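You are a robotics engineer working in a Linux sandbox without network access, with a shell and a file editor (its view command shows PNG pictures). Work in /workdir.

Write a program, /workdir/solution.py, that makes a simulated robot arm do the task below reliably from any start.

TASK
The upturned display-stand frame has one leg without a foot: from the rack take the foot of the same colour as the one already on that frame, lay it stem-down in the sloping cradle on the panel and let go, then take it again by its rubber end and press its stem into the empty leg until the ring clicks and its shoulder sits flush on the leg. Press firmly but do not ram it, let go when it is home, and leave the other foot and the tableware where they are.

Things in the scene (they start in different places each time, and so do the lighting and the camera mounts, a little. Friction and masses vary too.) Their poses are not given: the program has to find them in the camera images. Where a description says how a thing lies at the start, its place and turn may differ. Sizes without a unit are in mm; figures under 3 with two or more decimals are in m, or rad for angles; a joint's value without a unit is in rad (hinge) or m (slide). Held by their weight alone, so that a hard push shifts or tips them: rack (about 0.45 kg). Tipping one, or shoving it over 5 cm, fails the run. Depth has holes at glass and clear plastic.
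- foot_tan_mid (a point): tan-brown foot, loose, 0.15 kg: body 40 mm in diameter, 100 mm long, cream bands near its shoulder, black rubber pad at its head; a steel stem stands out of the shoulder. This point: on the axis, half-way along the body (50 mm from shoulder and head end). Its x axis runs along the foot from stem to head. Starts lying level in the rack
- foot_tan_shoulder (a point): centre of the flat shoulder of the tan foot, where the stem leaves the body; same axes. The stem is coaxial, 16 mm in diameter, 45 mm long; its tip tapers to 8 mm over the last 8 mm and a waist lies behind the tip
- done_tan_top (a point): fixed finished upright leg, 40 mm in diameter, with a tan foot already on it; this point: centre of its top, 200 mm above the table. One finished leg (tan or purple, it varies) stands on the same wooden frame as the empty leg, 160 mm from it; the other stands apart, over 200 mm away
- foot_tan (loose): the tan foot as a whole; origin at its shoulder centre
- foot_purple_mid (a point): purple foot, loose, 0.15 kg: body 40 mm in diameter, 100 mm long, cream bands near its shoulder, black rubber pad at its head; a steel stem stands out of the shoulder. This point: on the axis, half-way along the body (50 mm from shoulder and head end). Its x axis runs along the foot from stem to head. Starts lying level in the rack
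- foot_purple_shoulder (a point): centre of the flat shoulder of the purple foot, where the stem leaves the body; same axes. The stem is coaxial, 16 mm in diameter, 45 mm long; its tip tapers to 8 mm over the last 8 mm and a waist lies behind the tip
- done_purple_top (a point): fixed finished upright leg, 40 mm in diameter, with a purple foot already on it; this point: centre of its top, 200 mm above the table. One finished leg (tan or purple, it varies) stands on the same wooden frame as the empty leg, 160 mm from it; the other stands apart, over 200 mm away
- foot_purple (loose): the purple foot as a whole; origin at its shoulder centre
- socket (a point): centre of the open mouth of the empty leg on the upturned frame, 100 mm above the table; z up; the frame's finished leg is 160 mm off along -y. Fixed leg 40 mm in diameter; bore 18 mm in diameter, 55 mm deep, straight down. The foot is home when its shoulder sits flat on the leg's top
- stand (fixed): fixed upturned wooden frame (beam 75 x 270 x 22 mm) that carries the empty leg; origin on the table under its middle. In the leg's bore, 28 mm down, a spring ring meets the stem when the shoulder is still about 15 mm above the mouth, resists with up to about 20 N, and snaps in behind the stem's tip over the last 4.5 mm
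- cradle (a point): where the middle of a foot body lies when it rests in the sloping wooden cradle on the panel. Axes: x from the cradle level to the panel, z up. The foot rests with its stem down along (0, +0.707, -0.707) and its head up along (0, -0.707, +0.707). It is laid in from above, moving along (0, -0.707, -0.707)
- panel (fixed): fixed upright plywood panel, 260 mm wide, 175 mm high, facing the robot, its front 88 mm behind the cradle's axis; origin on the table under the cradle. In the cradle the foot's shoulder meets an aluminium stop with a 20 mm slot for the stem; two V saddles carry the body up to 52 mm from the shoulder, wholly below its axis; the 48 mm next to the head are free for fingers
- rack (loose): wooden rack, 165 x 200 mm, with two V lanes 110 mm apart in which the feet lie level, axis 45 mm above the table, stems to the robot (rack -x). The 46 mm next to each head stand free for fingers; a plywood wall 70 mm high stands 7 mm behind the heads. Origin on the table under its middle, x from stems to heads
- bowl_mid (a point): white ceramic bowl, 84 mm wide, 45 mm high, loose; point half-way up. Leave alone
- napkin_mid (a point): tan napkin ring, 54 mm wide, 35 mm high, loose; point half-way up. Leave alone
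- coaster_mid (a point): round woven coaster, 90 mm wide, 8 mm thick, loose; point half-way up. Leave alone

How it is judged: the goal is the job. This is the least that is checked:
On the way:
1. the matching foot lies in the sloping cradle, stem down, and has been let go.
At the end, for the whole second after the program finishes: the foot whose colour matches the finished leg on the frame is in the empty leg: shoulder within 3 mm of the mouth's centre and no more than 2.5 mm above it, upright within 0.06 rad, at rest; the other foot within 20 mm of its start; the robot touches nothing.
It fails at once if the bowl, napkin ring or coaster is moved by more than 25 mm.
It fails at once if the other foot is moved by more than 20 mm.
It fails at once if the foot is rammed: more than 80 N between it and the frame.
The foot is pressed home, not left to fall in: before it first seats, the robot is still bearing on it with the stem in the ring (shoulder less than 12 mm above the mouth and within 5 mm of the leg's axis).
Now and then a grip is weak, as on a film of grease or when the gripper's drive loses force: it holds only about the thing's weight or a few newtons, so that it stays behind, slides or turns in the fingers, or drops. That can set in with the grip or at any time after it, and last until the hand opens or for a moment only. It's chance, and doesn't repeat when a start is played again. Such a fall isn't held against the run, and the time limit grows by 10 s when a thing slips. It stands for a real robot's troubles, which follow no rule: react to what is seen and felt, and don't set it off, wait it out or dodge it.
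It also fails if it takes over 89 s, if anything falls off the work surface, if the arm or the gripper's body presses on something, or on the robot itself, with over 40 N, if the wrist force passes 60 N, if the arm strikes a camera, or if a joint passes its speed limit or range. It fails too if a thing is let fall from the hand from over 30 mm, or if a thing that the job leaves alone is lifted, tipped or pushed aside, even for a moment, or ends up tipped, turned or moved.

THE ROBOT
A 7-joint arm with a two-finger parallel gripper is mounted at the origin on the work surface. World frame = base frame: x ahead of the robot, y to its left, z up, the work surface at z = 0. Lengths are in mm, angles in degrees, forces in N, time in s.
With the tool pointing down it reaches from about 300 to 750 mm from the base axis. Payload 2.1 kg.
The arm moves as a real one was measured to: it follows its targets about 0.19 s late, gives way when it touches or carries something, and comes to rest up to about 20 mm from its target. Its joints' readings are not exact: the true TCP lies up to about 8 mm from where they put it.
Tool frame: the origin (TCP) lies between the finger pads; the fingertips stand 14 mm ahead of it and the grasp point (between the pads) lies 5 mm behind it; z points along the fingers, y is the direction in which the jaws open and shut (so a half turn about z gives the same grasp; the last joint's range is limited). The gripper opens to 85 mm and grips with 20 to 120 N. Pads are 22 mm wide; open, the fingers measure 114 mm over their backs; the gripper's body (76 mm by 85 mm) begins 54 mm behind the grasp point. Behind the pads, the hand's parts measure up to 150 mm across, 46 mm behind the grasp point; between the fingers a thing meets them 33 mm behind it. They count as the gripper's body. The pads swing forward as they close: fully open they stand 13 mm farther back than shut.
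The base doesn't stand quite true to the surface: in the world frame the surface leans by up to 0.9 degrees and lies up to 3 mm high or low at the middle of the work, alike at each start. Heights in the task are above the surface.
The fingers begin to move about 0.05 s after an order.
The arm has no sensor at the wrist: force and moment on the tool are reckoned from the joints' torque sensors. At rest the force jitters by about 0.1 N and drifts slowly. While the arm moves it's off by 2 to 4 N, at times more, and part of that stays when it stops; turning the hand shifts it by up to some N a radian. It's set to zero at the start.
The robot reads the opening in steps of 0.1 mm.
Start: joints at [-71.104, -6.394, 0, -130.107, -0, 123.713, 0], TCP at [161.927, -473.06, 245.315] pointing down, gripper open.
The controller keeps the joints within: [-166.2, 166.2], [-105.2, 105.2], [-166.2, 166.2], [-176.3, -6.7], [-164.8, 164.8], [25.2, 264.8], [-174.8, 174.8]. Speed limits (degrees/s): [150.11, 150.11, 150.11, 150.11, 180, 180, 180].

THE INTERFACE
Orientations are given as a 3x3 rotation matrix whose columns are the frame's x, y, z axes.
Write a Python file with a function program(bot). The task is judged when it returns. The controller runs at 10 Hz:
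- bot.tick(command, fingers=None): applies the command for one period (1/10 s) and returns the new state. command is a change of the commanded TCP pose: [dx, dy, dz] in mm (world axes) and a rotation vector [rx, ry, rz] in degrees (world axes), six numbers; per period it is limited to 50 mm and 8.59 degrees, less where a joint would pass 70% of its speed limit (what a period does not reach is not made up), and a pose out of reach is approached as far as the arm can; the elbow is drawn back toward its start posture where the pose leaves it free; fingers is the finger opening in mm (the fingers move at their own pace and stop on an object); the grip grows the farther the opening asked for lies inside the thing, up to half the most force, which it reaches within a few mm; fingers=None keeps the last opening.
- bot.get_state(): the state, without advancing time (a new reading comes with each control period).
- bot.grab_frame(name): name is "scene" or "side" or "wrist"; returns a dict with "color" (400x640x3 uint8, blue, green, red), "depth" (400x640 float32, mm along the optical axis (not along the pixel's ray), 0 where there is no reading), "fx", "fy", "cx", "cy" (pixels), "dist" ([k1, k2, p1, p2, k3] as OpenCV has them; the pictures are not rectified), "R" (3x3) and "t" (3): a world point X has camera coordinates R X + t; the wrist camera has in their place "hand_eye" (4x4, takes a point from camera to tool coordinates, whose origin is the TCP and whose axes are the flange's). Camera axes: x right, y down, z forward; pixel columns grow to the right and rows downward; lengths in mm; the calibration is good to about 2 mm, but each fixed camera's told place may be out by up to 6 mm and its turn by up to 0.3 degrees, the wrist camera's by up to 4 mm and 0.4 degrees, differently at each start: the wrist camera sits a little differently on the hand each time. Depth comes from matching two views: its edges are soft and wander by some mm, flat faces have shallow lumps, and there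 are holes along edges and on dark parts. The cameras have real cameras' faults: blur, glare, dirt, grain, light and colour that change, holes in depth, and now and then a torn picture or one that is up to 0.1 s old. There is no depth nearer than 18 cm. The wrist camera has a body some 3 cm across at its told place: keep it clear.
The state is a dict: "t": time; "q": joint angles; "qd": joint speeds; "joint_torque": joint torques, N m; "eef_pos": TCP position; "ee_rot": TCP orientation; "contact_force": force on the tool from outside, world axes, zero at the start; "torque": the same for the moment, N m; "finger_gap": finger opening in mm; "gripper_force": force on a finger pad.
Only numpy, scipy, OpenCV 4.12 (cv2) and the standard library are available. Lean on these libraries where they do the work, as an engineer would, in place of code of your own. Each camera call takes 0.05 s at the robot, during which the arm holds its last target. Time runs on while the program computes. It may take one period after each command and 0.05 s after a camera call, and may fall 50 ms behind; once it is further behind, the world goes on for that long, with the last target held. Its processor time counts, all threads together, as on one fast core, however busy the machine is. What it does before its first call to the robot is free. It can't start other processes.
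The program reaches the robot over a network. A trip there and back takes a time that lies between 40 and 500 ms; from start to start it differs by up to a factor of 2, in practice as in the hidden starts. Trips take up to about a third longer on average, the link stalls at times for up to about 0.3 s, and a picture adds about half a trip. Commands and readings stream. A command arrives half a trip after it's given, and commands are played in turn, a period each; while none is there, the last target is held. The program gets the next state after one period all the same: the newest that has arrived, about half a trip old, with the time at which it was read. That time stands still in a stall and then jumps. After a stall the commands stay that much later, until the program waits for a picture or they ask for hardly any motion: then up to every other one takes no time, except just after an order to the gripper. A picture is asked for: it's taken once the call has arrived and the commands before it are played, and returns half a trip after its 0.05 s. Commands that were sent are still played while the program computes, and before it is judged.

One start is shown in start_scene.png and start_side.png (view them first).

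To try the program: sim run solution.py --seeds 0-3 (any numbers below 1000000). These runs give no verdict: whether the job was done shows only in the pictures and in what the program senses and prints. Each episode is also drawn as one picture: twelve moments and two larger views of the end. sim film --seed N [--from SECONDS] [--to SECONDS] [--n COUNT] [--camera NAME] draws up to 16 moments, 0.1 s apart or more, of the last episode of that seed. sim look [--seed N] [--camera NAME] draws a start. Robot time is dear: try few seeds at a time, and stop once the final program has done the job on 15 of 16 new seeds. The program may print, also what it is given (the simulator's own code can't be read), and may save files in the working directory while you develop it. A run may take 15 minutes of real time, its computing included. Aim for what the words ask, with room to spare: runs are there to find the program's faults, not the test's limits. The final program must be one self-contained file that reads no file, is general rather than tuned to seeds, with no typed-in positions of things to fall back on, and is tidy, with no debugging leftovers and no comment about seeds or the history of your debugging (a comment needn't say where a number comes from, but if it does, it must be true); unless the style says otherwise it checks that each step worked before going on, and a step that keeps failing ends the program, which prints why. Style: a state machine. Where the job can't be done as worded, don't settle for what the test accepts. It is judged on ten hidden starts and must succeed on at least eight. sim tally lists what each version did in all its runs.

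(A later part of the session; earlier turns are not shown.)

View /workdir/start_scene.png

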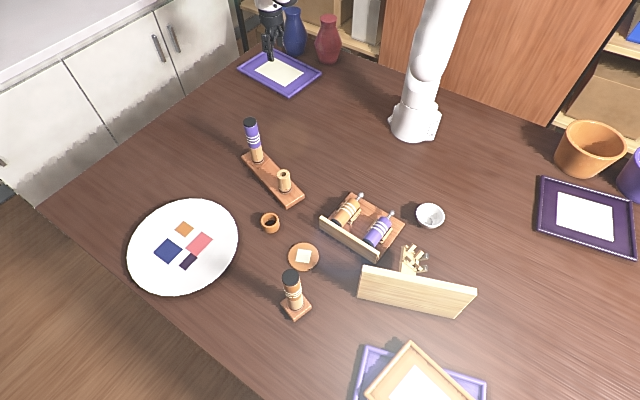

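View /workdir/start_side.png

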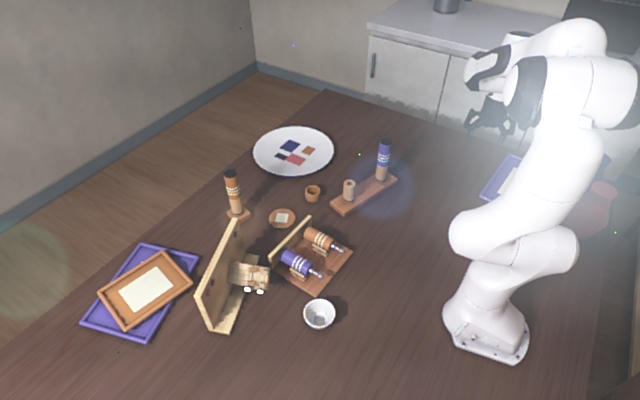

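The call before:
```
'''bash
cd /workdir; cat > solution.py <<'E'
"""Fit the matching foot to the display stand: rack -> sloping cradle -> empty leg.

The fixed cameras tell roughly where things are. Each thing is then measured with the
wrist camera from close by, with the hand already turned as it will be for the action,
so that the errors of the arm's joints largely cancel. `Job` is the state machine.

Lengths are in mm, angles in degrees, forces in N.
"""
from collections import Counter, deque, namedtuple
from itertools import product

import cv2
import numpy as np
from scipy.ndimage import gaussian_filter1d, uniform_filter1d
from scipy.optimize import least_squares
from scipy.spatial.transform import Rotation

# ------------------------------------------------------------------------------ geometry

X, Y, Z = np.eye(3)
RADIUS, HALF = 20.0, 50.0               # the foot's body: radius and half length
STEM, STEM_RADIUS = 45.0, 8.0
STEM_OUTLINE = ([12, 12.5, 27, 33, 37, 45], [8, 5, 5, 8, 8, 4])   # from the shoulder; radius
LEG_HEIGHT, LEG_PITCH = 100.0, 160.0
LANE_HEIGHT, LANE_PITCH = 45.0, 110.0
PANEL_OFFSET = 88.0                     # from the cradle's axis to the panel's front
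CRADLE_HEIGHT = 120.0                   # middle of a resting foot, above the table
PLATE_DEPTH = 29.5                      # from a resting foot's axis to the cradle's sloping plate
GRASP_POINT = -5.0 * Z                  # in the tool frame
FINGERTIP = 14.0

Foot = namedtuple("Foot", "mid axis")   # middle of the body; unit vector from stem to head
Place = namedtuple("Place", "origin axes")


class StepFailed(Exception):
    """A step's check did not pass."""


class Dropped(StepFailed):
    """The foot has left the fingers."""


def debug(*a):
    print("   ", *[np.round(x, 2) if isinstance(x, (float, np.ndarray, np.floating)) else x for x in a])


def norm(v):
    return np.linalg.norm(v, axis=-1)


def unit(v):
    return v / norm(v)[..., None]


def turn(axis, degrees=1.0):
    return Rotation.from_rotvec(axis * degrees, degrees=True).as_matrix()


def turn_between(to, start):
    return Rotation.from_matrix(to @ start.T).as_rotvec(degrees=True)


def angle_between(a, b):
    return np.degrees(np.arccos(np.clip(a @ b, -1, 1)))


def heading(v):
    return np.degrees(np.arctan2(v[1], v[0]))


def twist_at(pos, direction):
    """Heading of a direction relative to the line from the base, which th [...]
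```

```text
seed 0: ran (52.02 s, 1.09 s of it while the program computed)
  peaks (forces smoothed over 0.04 s; joint_speed as a share of its limit): {'wrist_N': 26.53, 'joint_speed': 0.61}
  printed:
      0.0 s  survey
        shift [-1.24 -1.37  0.39]
        survey [521.55 207.5    0.  ] 12.0 [ 471.67 -337.5   100.  ] [ 453.93 -146.55   45.  ] 0.15 [0.12416402671091982, -0.13679778697299916]
      1.2 s  locate
        foot [ 457.96 -155.52   47.82] [ 0.99 -0.16 -0.  ] 0.98 0.03 3992
      4.3 s  pick
        options [7, 22, 35, 50, 67, 82, 91, 106, 120, 135, 150, 165, 180, 195, 210, 225, 240, 255]
        settle 5.83 1 [ 2.58 -0.05 -5.28] [ 1.3  -0.16  3.05 -0.34 -0.25  0.05]
             pick failed: the arm does not reach its target
      5.8 s  back_out
      6.0 s  locate
        foot [ 457.4  -155.91   47.94] [ 0.99 -0.15 -0.  ] 0.95 0.04 4153
      7.9 s  pick
        options [6, 21, 33, 48, 63, 78, 95, 110, 123, 138, 153, 168, 182, 197, 212, 227, 242, 257]
        settle 9.28 1 [-0.83 -0.19 -0.19] [ 0.83  0.01  3.65 -0.33 -0.38  0.12]
        settle 11.58 9 [-0.51 -0.3   1.34] [ 0.6   0.08  1.04  0.01 -0.08  0.03]
        closed 12.26 38.68 59.74
        in hand [-19.1   -0.23 -11.44] [ 1. -0.  0.]
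        bands 0.98 0.98 0
     13.8 s  carry
        moving [ 2.66 -0.97 -1.53 -1.09 -0.58 -0.12]
        held [ 1.12 -1.42  0.72 -2.51] 1.0 1 67 0
        tip shift [ 1.23 -0.   -4.28]
        cradle [526.02 208.24   5.26] 0.88 1674 8.98
     17.9 s  lay
        settle 22.14 24 [0.27 0.95 0.65] [-3.77 -0.26  7.91  0.89 -0.24  0.23]
        laid 24.02 [-3.99 -1.79  6.03] [-3.03 -0.48  4.4 ]
     25.2 s  inspect
        foot [527.17 210.69 125.01] [ 0.12 -0.7   0.7 ] 0.93 0.06 2295
        rest err [-0.68  0.23 -0.35] [1.   0.   0.02]
     28.0 s  regrasp
        settle 30.68 15 [ 2.49 -0.95  0.93] [ 3.87  0.13 -0.67  0.26 -0.58 -0.23]
        settle 34.39 24 [ 0.33  1.26 -0.52] [-1.91 -0.24  4.23  0.29 -0.68 -0.27]
        closed 35.28 38.68 60.81
        in hand [ 0.41 -0.36 20.53] [-0. -0. -1.]
        held [-3.07 -0.21  3.05  2.16] 0.76 4 42 45
        tip shift [ 1.48 -0.    2.94]
     36.5 s  align
        held [-0.12 -0.26  3.07 -0.86] 0.95 1 49 48
        tip shift [-1.93 -0.    3.06]
        top [ 472.3  -344.73   18.69] 99.51 0.25
     40.1 s  insert
        settle 42.75 13 [-0.42  0.32 -0.78] [-3.76  2.24  8.19 -0.23 -0.87 -0.24]
        entered 44.7 [ 1.15  0.27 20.64] [ 0.42 -1.1   1.17]
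     44.7 s  press
        press 44.7 [ -1.69   0.19 -25.68] 0.0
        press 45.13 [ -1.48   0.13 -15.07] 0.53
        press 45.55 [ -1.12   0.15 -12.68] 2.69
        press 45.93 [-1.27  0.06 -6.67] 3.56
        press 46.34 [-0.34 -0.53 -0.46] 11.22
        press 46.72 [-0.19 -0.41 -0.29] 18.02
        press 47.1 [-0.06 -0.33 -0.1 ] 22.36
        pressed 47.33 [-0.02 -0.42 -0.11] [ -3.33   2.84 -23.01]
     48.5 s  verify
        top [ 472.72 -344.71   18.73] 199.38 0.31
             the shoulder is -0.1 mm above the leg
    Done: the foot is home.
    /workdir/data/run_8967.pkl
seed 1: ran (54.72 s, 1.46 s of it while the program computed)
  peaks (forces smoothed over 0.04 s; joint_speed as a share of its limit): {'wrist_N': 26.34, 'joint_speed': 0.61}
  printed:
      0.0 s  survey
        shift [ 2.36 -1.12 -0.9 ]
        survey [545.68 375.68   0.  ] 15.82 [ 457.12 -277.88  100.  ] [477.32 -91.07  45.  ] 0.14 [0.13554197956800834, -0.13945686160181625]
      0.9 s  locate
        foot [472.73 -97.46  48.52] [ 1.   -0.02 -0.  ] 0.95 0.15 4187
      4.2 s  pick
        options [5, 20, 36, 51, 70, 85, 92, 107, 123, 138, 153, 168, 180, 195, 210, 225, 240, 255]
        settle 5.62 1 [ 0.61  0.02 -3.54] [ 0.25  0.    2.1  -0.29 -0.24 -0.01]
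        settle 7.29 3 [0.54 0.16 1.34] [ 1.23 -0.07  1.38 -0.33 -0.24 -0.21]
        closed 8.02 38.68 59.61
        in hand [-19.19  -0.94 -10.77] [1. 0. 0.]
        bands 0.43 0.99 -5
        bands 0.43 0.99 -5
             pick failed: the foot moved in the fingers as it was lifted
     11.1 s  back_out
     12.1 s  locate
        foot [470.24 -99.01  48.76] [ 1.   -0.03 -0.01] 0.96 0.15 4234
     13.9 s  pick
        options [5, 20, 30, 45, 63, 78, 91, 106, 120, 135, 152, 167, 180, 195, 210, 225, 240, 255]
        settle 15.39 1 [-0.32 -0.19 -2.19] [ 1.03  0.06  3.04 -0.26 -0.42 -0.09]
        settle 17.38 6 [-0.56  0.08  1.76] [ 0.61  0.04  1.3   0.03 -0.19  0.07]
        closed 18.06 38.58 59.86
        in hand [-22.85   0.26  -8.44] [1.   0.   0.01]
        bands 0.99 0.99 -1
     19.7 s  carry
        moving [-3.15  2.82  0.15 -1.02 -0.86 -0.31]
        held [ 0.4  -0.34  0.52 -1.88] 0.99 1 67 0
        tip shift [ 0.5   0.   -3.35]
        cradle [540.13 374.01   7.84] 0.92 2393 17.03
     23.9 s  lay
        settle 26.63 8 [ 0.16  0.59 -1.36] [ 0.35  3.07  4.87  0.61 -0.16  0.15]
        laid 28.54 [-1.5   0.23  4.5 ] [ 0.86 -0.87 -2.81]
     29.6 s  inspect
        moving [ 2.44 -4.04  2.15  0.82  0.42 -0.57]
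        foot [541.07 373.97 127.46] [ 0.2  -0.68  0.71] 0.98 0.15 2316
        rest err [0.95 0.34 1.48] [1.   0.01 0.  ]
     32.7 s  regrasp
        settle 34.72 9 [2.98 0.63 0.21] [-0.4   0.41  2.28  0.41 -0.68 -0.19]
        settle 36.92 8 [-0.9  -0.55  0.1 ] [ 1.43  1.42  1.93  0.63 -0.49 -0.5 ]
        closed 37.64 38.58 60.5
        in hand [-1.   -0.08 20.37] [-0. -0. -1.]
        held [-0.33 -0.03  0.06  3.63] 0.98 1 38 46
        tip shift [ 7.3 -0.  -0.2]
     38.8 s  align
        held [1.46 0.05 0.42 1.52] 0.84 4 42 44
        tip shift [4.66 0.   0.37]
             the foot has shifted in the fingers
        top [ 453.02 -281.44   18.85] 99.65 0.27
     42.6 s  insert
        settle 45.63 17 [ 0.3   0.4  -0.44] [-3.83  1.71  7.03 -0.14 -0.76 -0.12]
        entered 47.53 [ 3.18  0.68 18.77] [ 0.71 -1.54  0.57]
     47.5 s  press
        press 47.53 [ -3.76  -0.18 -25.81] 0.0
        press 47.93 [ -3.5   -0.26 -16.76] 2.73
        press 48.33 [ -3.15  -0.23 -15.06] 5.93
        press 48.74 [-2.69 -0.5  -5.09] 0.92
        press 49.12 [-1.3  -1.21 -2.95] 13.03
        press 49.52 [-1.01 -1.12 -2.74] 18.75
        press 49.92 [-0.74 -1.09 -2.63] 23.99
        pressed 50.04 [-0.72 -1.21 -2.67] [ -3.43   1.63 -24.54]
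     51.1 s  verify
        top [ 453.86 -281.29   18.97] 199.76 0.35
             the shoulder is 0.1 mm above the leg
    Done: the foot is home.
    /workdir/data/run_8969.pkl
seed 2: ran (44.23 s, 1.39 s of it while the program computed)
  peaks (forces smoothed over 0.04 s; joint_speed as a share of its limit): {'wrist_N': 27.74, 'joint_speed': 0.55}
  printed:
      0.0 s  survey
        shift [-0.58 -1.99 -2.53]
        survey [536.36 223.18   0.  ] 22.09 [ 476.67 -247.08  100.  ] [487.5  -18.41  45.  ] 0.16 [-0.12177681852500959, 0.13766030364189263]
      1.0 s  locate
        foot [482.19  76.78  49.98] [ 1.    0.05 -0.01] 0.96 0.1 4128
      4.6 s  pick
        options [8, 23, 31, 46, 62, 77, 92, 107, 121, 136, 150, 165, 180, 195, 210, 225, 240, 255]
        settle 5.98 1 [ 0.32 -0.79 -2.95] [ 0.37  0.76  3.22 -0.16 -0.27  0.07]
        settle 7.68 3 [ 0.86 -0.16  1.85] [ 0.69  0.98  1.93 -0.06 -0.27 -0.12]
        closed 8.4 38.48 60.21
        in hand [-22.5    0.81  -7.76] [1.   0.   0.01]
        bands 0.99 0.99 -1
      9.9 s  carry
        held [ 1.87  0.53 -0.35 -0.01] 1.0 1 64 0
        tip shift [ 1.88  0.   -0.37]
        cradle [530.66 220.94   7.27] -2.71 2011 21.69
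     13.5 s  lay
        settle 16.08 6 [ 1.06  0.87 -2.54] [ 0.32  2.17  5.18  0.62 -0.19  0.16]
        laid 18.05 [-1.14  0.34  3.9 ] [ 0.24 -2.23 -1.57]
     19.2 s  inspect
        moving [ 2.75 -4.55  1.72  0.95  0.09 -0.69]
        foot [533.07 217.74 127.19] [ 0.25 -0.66  0.7 ] 0.97 0.11 2342
        rest err [ 1.06 -0.35  1.19] [1.   0.02 0.01]
     22.4 s  regrasp
        settle 24.39 9 [ 2.58 -0.3   1.87] [ 1.97  0.17  0.33  0.07 -0.17 -0.34]
        settle 27.04 12 [-0.98  0.75 -0.96] [-0.36  0.68  2.66  0.51 -0.46 -0.54]
        closed 27.71 38.58 60.66
        in hand [-0.41 -0.56 20.14] [-0.01 -0.   -1.  ]
        held [ 0.08 -0.21  0.75 -0.45] 0.98 1 45 45
        tip shift [-0.87 -0.    0.75]
     28.9 s  align
        held [ 0.2  -0.96 -0.21 -1.04] 0.96 1 47 49
        tip shift [-1.99 -0.   -0.22]
        top [ 473.15 -256.67   18.63] 99.45 0.32
     32.3 s  insert
        settle 35.04 15 [-0.14  0.51 -1.06] [-3.52  1.51  7.73 -0.17 -0.83 -0.11]
        entered 36.93 [ 1.58 -0.65 19.27] [ 2.16 -2.69  1.2 ]
     36.9 s  press
        press 36.93 [ -1.07   0.09 -26.5 ] 0.0
        press 37.34 [ -0.93  -0.02 -17.19] 0.76
        press 37.59 [ -1.27   0.44 -15.99] 6.5
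        press 38.14 [ -1.19   0.45 -10.85] 6.09
        press 38.52 [-0.4   0.46 -1.84] 13.65
        press 38.92 [-0.39  0.52 -1.71] 18.14
        press 39.33 [-0.22  0.46 -1.65] 22.52
        pressed 39.64 [-0.25  0.46 -1.53] [ -3.42   4.26 -23.29]
     40.6 s  verify
        top [ 472.56 -257.19   18.81] 199.07 0.25
             the shoulder is -0.4 mm above the leg
    Done: the foot is home.
    /workdir/data/run_8972.pkl
seed 3: ran (63.14 s, 1.39 s of it while the program computed)
  peaks (forces smoothed over 0.04 s; joint_speed as a share of its limit): {'wrist_N': 27.12, 'joint_speed': 0.6}
  printed:
      0.0 s  survey
        shift [-0.29  0.56  1.  ]
        survey [504.77 257.5    0.  ] 14.18 [ 462.73 -322.05  100.  ] [520. -96.  45.] -0.19 [0.1048820505359931, -0.14604059722976273]
      1.0 s  locate
        foot [501.69   0.67  48.33] [ 0.98  0.2  -0.  ] 0.96 -0.12 4206
      4.5 s  pick
        options [1, 16, 32, 47, 63, 78, 90, 105, 120, 135, 150, 165, 180, 195, 210, 225, 240, 255]
        settle 5.98 1 [ 1.53 -0.11 -4.42] [ 0.8   0.26  2.65 -0.24 -0.31  0.11]
        settle 7.53 2 [1.29 0.32 1.35] [ 0.99  0.49  1.88 -0.18 -0.3  -0.02]
        closed 8.28 38.68 59.72
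        in hand [-18.68  -0.68 -10.58] [1. 0. 0.]
        bands 0.99 0.99 -1
      9.8 s  carry
        moving [ 1.53 -0.51  0.76 -0.82 -0.7   0.06]
        held [ 0.68 -1.94  5.59 -6.92] 0.9 8 61 0
        tip shift [ 1.51  0.   -8.11]
             the foot has shifted in the fingers
        cradle [498.62 256.02   6.06] -1.98 2134 13.78
     13.9 s  lay
        settle 18.27 24 [ 0.92  1.   -0.14] [-3.14  0.01  7.13  0.86 -0.15  0.2 ]
        laid 20.18 [-2.5  -2.35  4.02] [ 0.58 -0.5   0.6 ]
     21.4 s  inspect
        foot [499.99 255.03 125.95] [ 0.17 -0.69  0.7 ] 0.96 -0.14 2268
        rest err [-0.25  0.24 -0.08] [1.   0.01 0.01]
     24.2 s  regrasp
        settle 26.41 10 [ 3.16 -1.1   1.97] [ 1.45  0.79  1.85  0.41 -0.49 -0.33]
        settle 27.92 1 [-1.22 -0.2   0.43] [ 1.33 -0.25  1.01  0.44 -0.5  -0.73]
        closed 28.6 38.58 61.0
        in hand [-1.99 -0.31 20.74] [-0.  0. -1.]
        held [1.25 0.31 0.65 4.28] 1.0 1 43 38
        tip shift [10.26  0.    0.31]
        held [0.76 0.12 0.01 4.71] 1.0 1 43 44
        tip shift [10.68  0.   -0.41]
             regrasp failed: the foot moved in the fingers as it was lifted
     31.3 s  back_out
     32.1 s  inspect
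        foot [499.72 254.07 125.4 ] [ 0.17 -0.69  0.7 ] 0.98 -0.14 2327
        rest err [-0.02  0.73  0.92] [1.   0.01 0.01]
     33.7 s  regrasp
        settle 35.13 3 [-3.26  1.47 -0.42] [ 0.14  1.29  3.43  0.52 -0.48 -0.  ]
        settle 36.93 4 [-0.51 -0.71  1.65] [ 0.97  1.3   1.24  0.44 -0.74 -0.44]
        closed 37.63 38.58 62.27
        in hand [-1.39 -0.43 19.69] [-0. -0. -1.]
        held [-0.16  0.99  0.47 15.56] 1.0 4 27 0
        tip shift [31.92  0.   -4.04]
        held [ 0.14  0.5   0.28 15.67] 1.0 4 25 0
        tip shift [32.44  0.   -4.28]
             regrasp failed: the foot moved in the fingers as it was lifted
     40.3 s  back_out
     41.2 s  inspect
        foot [499.8  253.63 125.49] [ 0.16 -0.69  0.71] 0.97 -0.14 2366
        rest err [0.35 0.76 1.18] [1.   0.02 0.  ]
     42.7 s  regrasp
        settle 44.0 1 [-1.36 -0.   -1.3 ] [ 0.91  1.65  2.6   0.52 -0.75 -0.11]
        settle 45.6 2 [-0.27 -0.22  1.43] [ 1.31  1.3   1.11  0.42 -0.77 -0.43]
        closed 46.29 38.58 60.84
        in hand [-0.67 -0.37 20.27] [-0.  0. -1.]
        held [-0.36 -0.07  3.26 -1.02] 1.0 1 53 46
        tip shift [-2.49  0.    3.24]
     47.4 s  align
        held [-0.3  -0.31  5.29 -1.37] 0.84 4 53 49
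        tip shift [-3.17  0.    5.26]
        top [ 457.17 -332.69   18.6 ] 99.73 0.33
     50.8 s  insert
        settle 53.72 16 [-0.11  0.48 -0.87] [-3.98  2.17  7.81 -0.14 -0.68 -0.12]
        entered 55.7 [ 1.02  0.06 19.35] [1.55 0.02 1.51]
     55.7 s  press
        press 55.7 [ -1.07   0.2  -24.14] 0.0
        press 56.12 [ -0.73   0.05 -14.86] 1.17
        press 56.49 [ -0.99   0.33 -13.31] 3.42
        press 56.91 [-0.97  0.04 -4.49] 1.5
        press 57.32 [ 0.06 -0.51 -0.59] 12.43
        press 57.72 [ 0.24 -0.45 -0.44] 17.92
        press 58.1 [ 0.36 -0.33 -0.28] 22.89
        pressed 58.42 [ 0.36 -0.37 -0.24] [ -1.63   3.61 -23.2 ]
     59.5 s  verify
        top [ 457.93 -333.05   18.89] 200.13 0.38
             the shoulder is 0.4 mm above the leg
    Done: the foot is home.
    /workdir/data/run_8975.pkl
seed 0 drawn, picture: /workdir/pics/film_32_0.png
seed 1 drawn, picture: /workdir/pics/film_32_1.png
seed 2 drawn, picture: /workdir/pics/film_32_2.png
seed 3 drawn, picture: /workdir/pics/film_32_3.png
4 run
```

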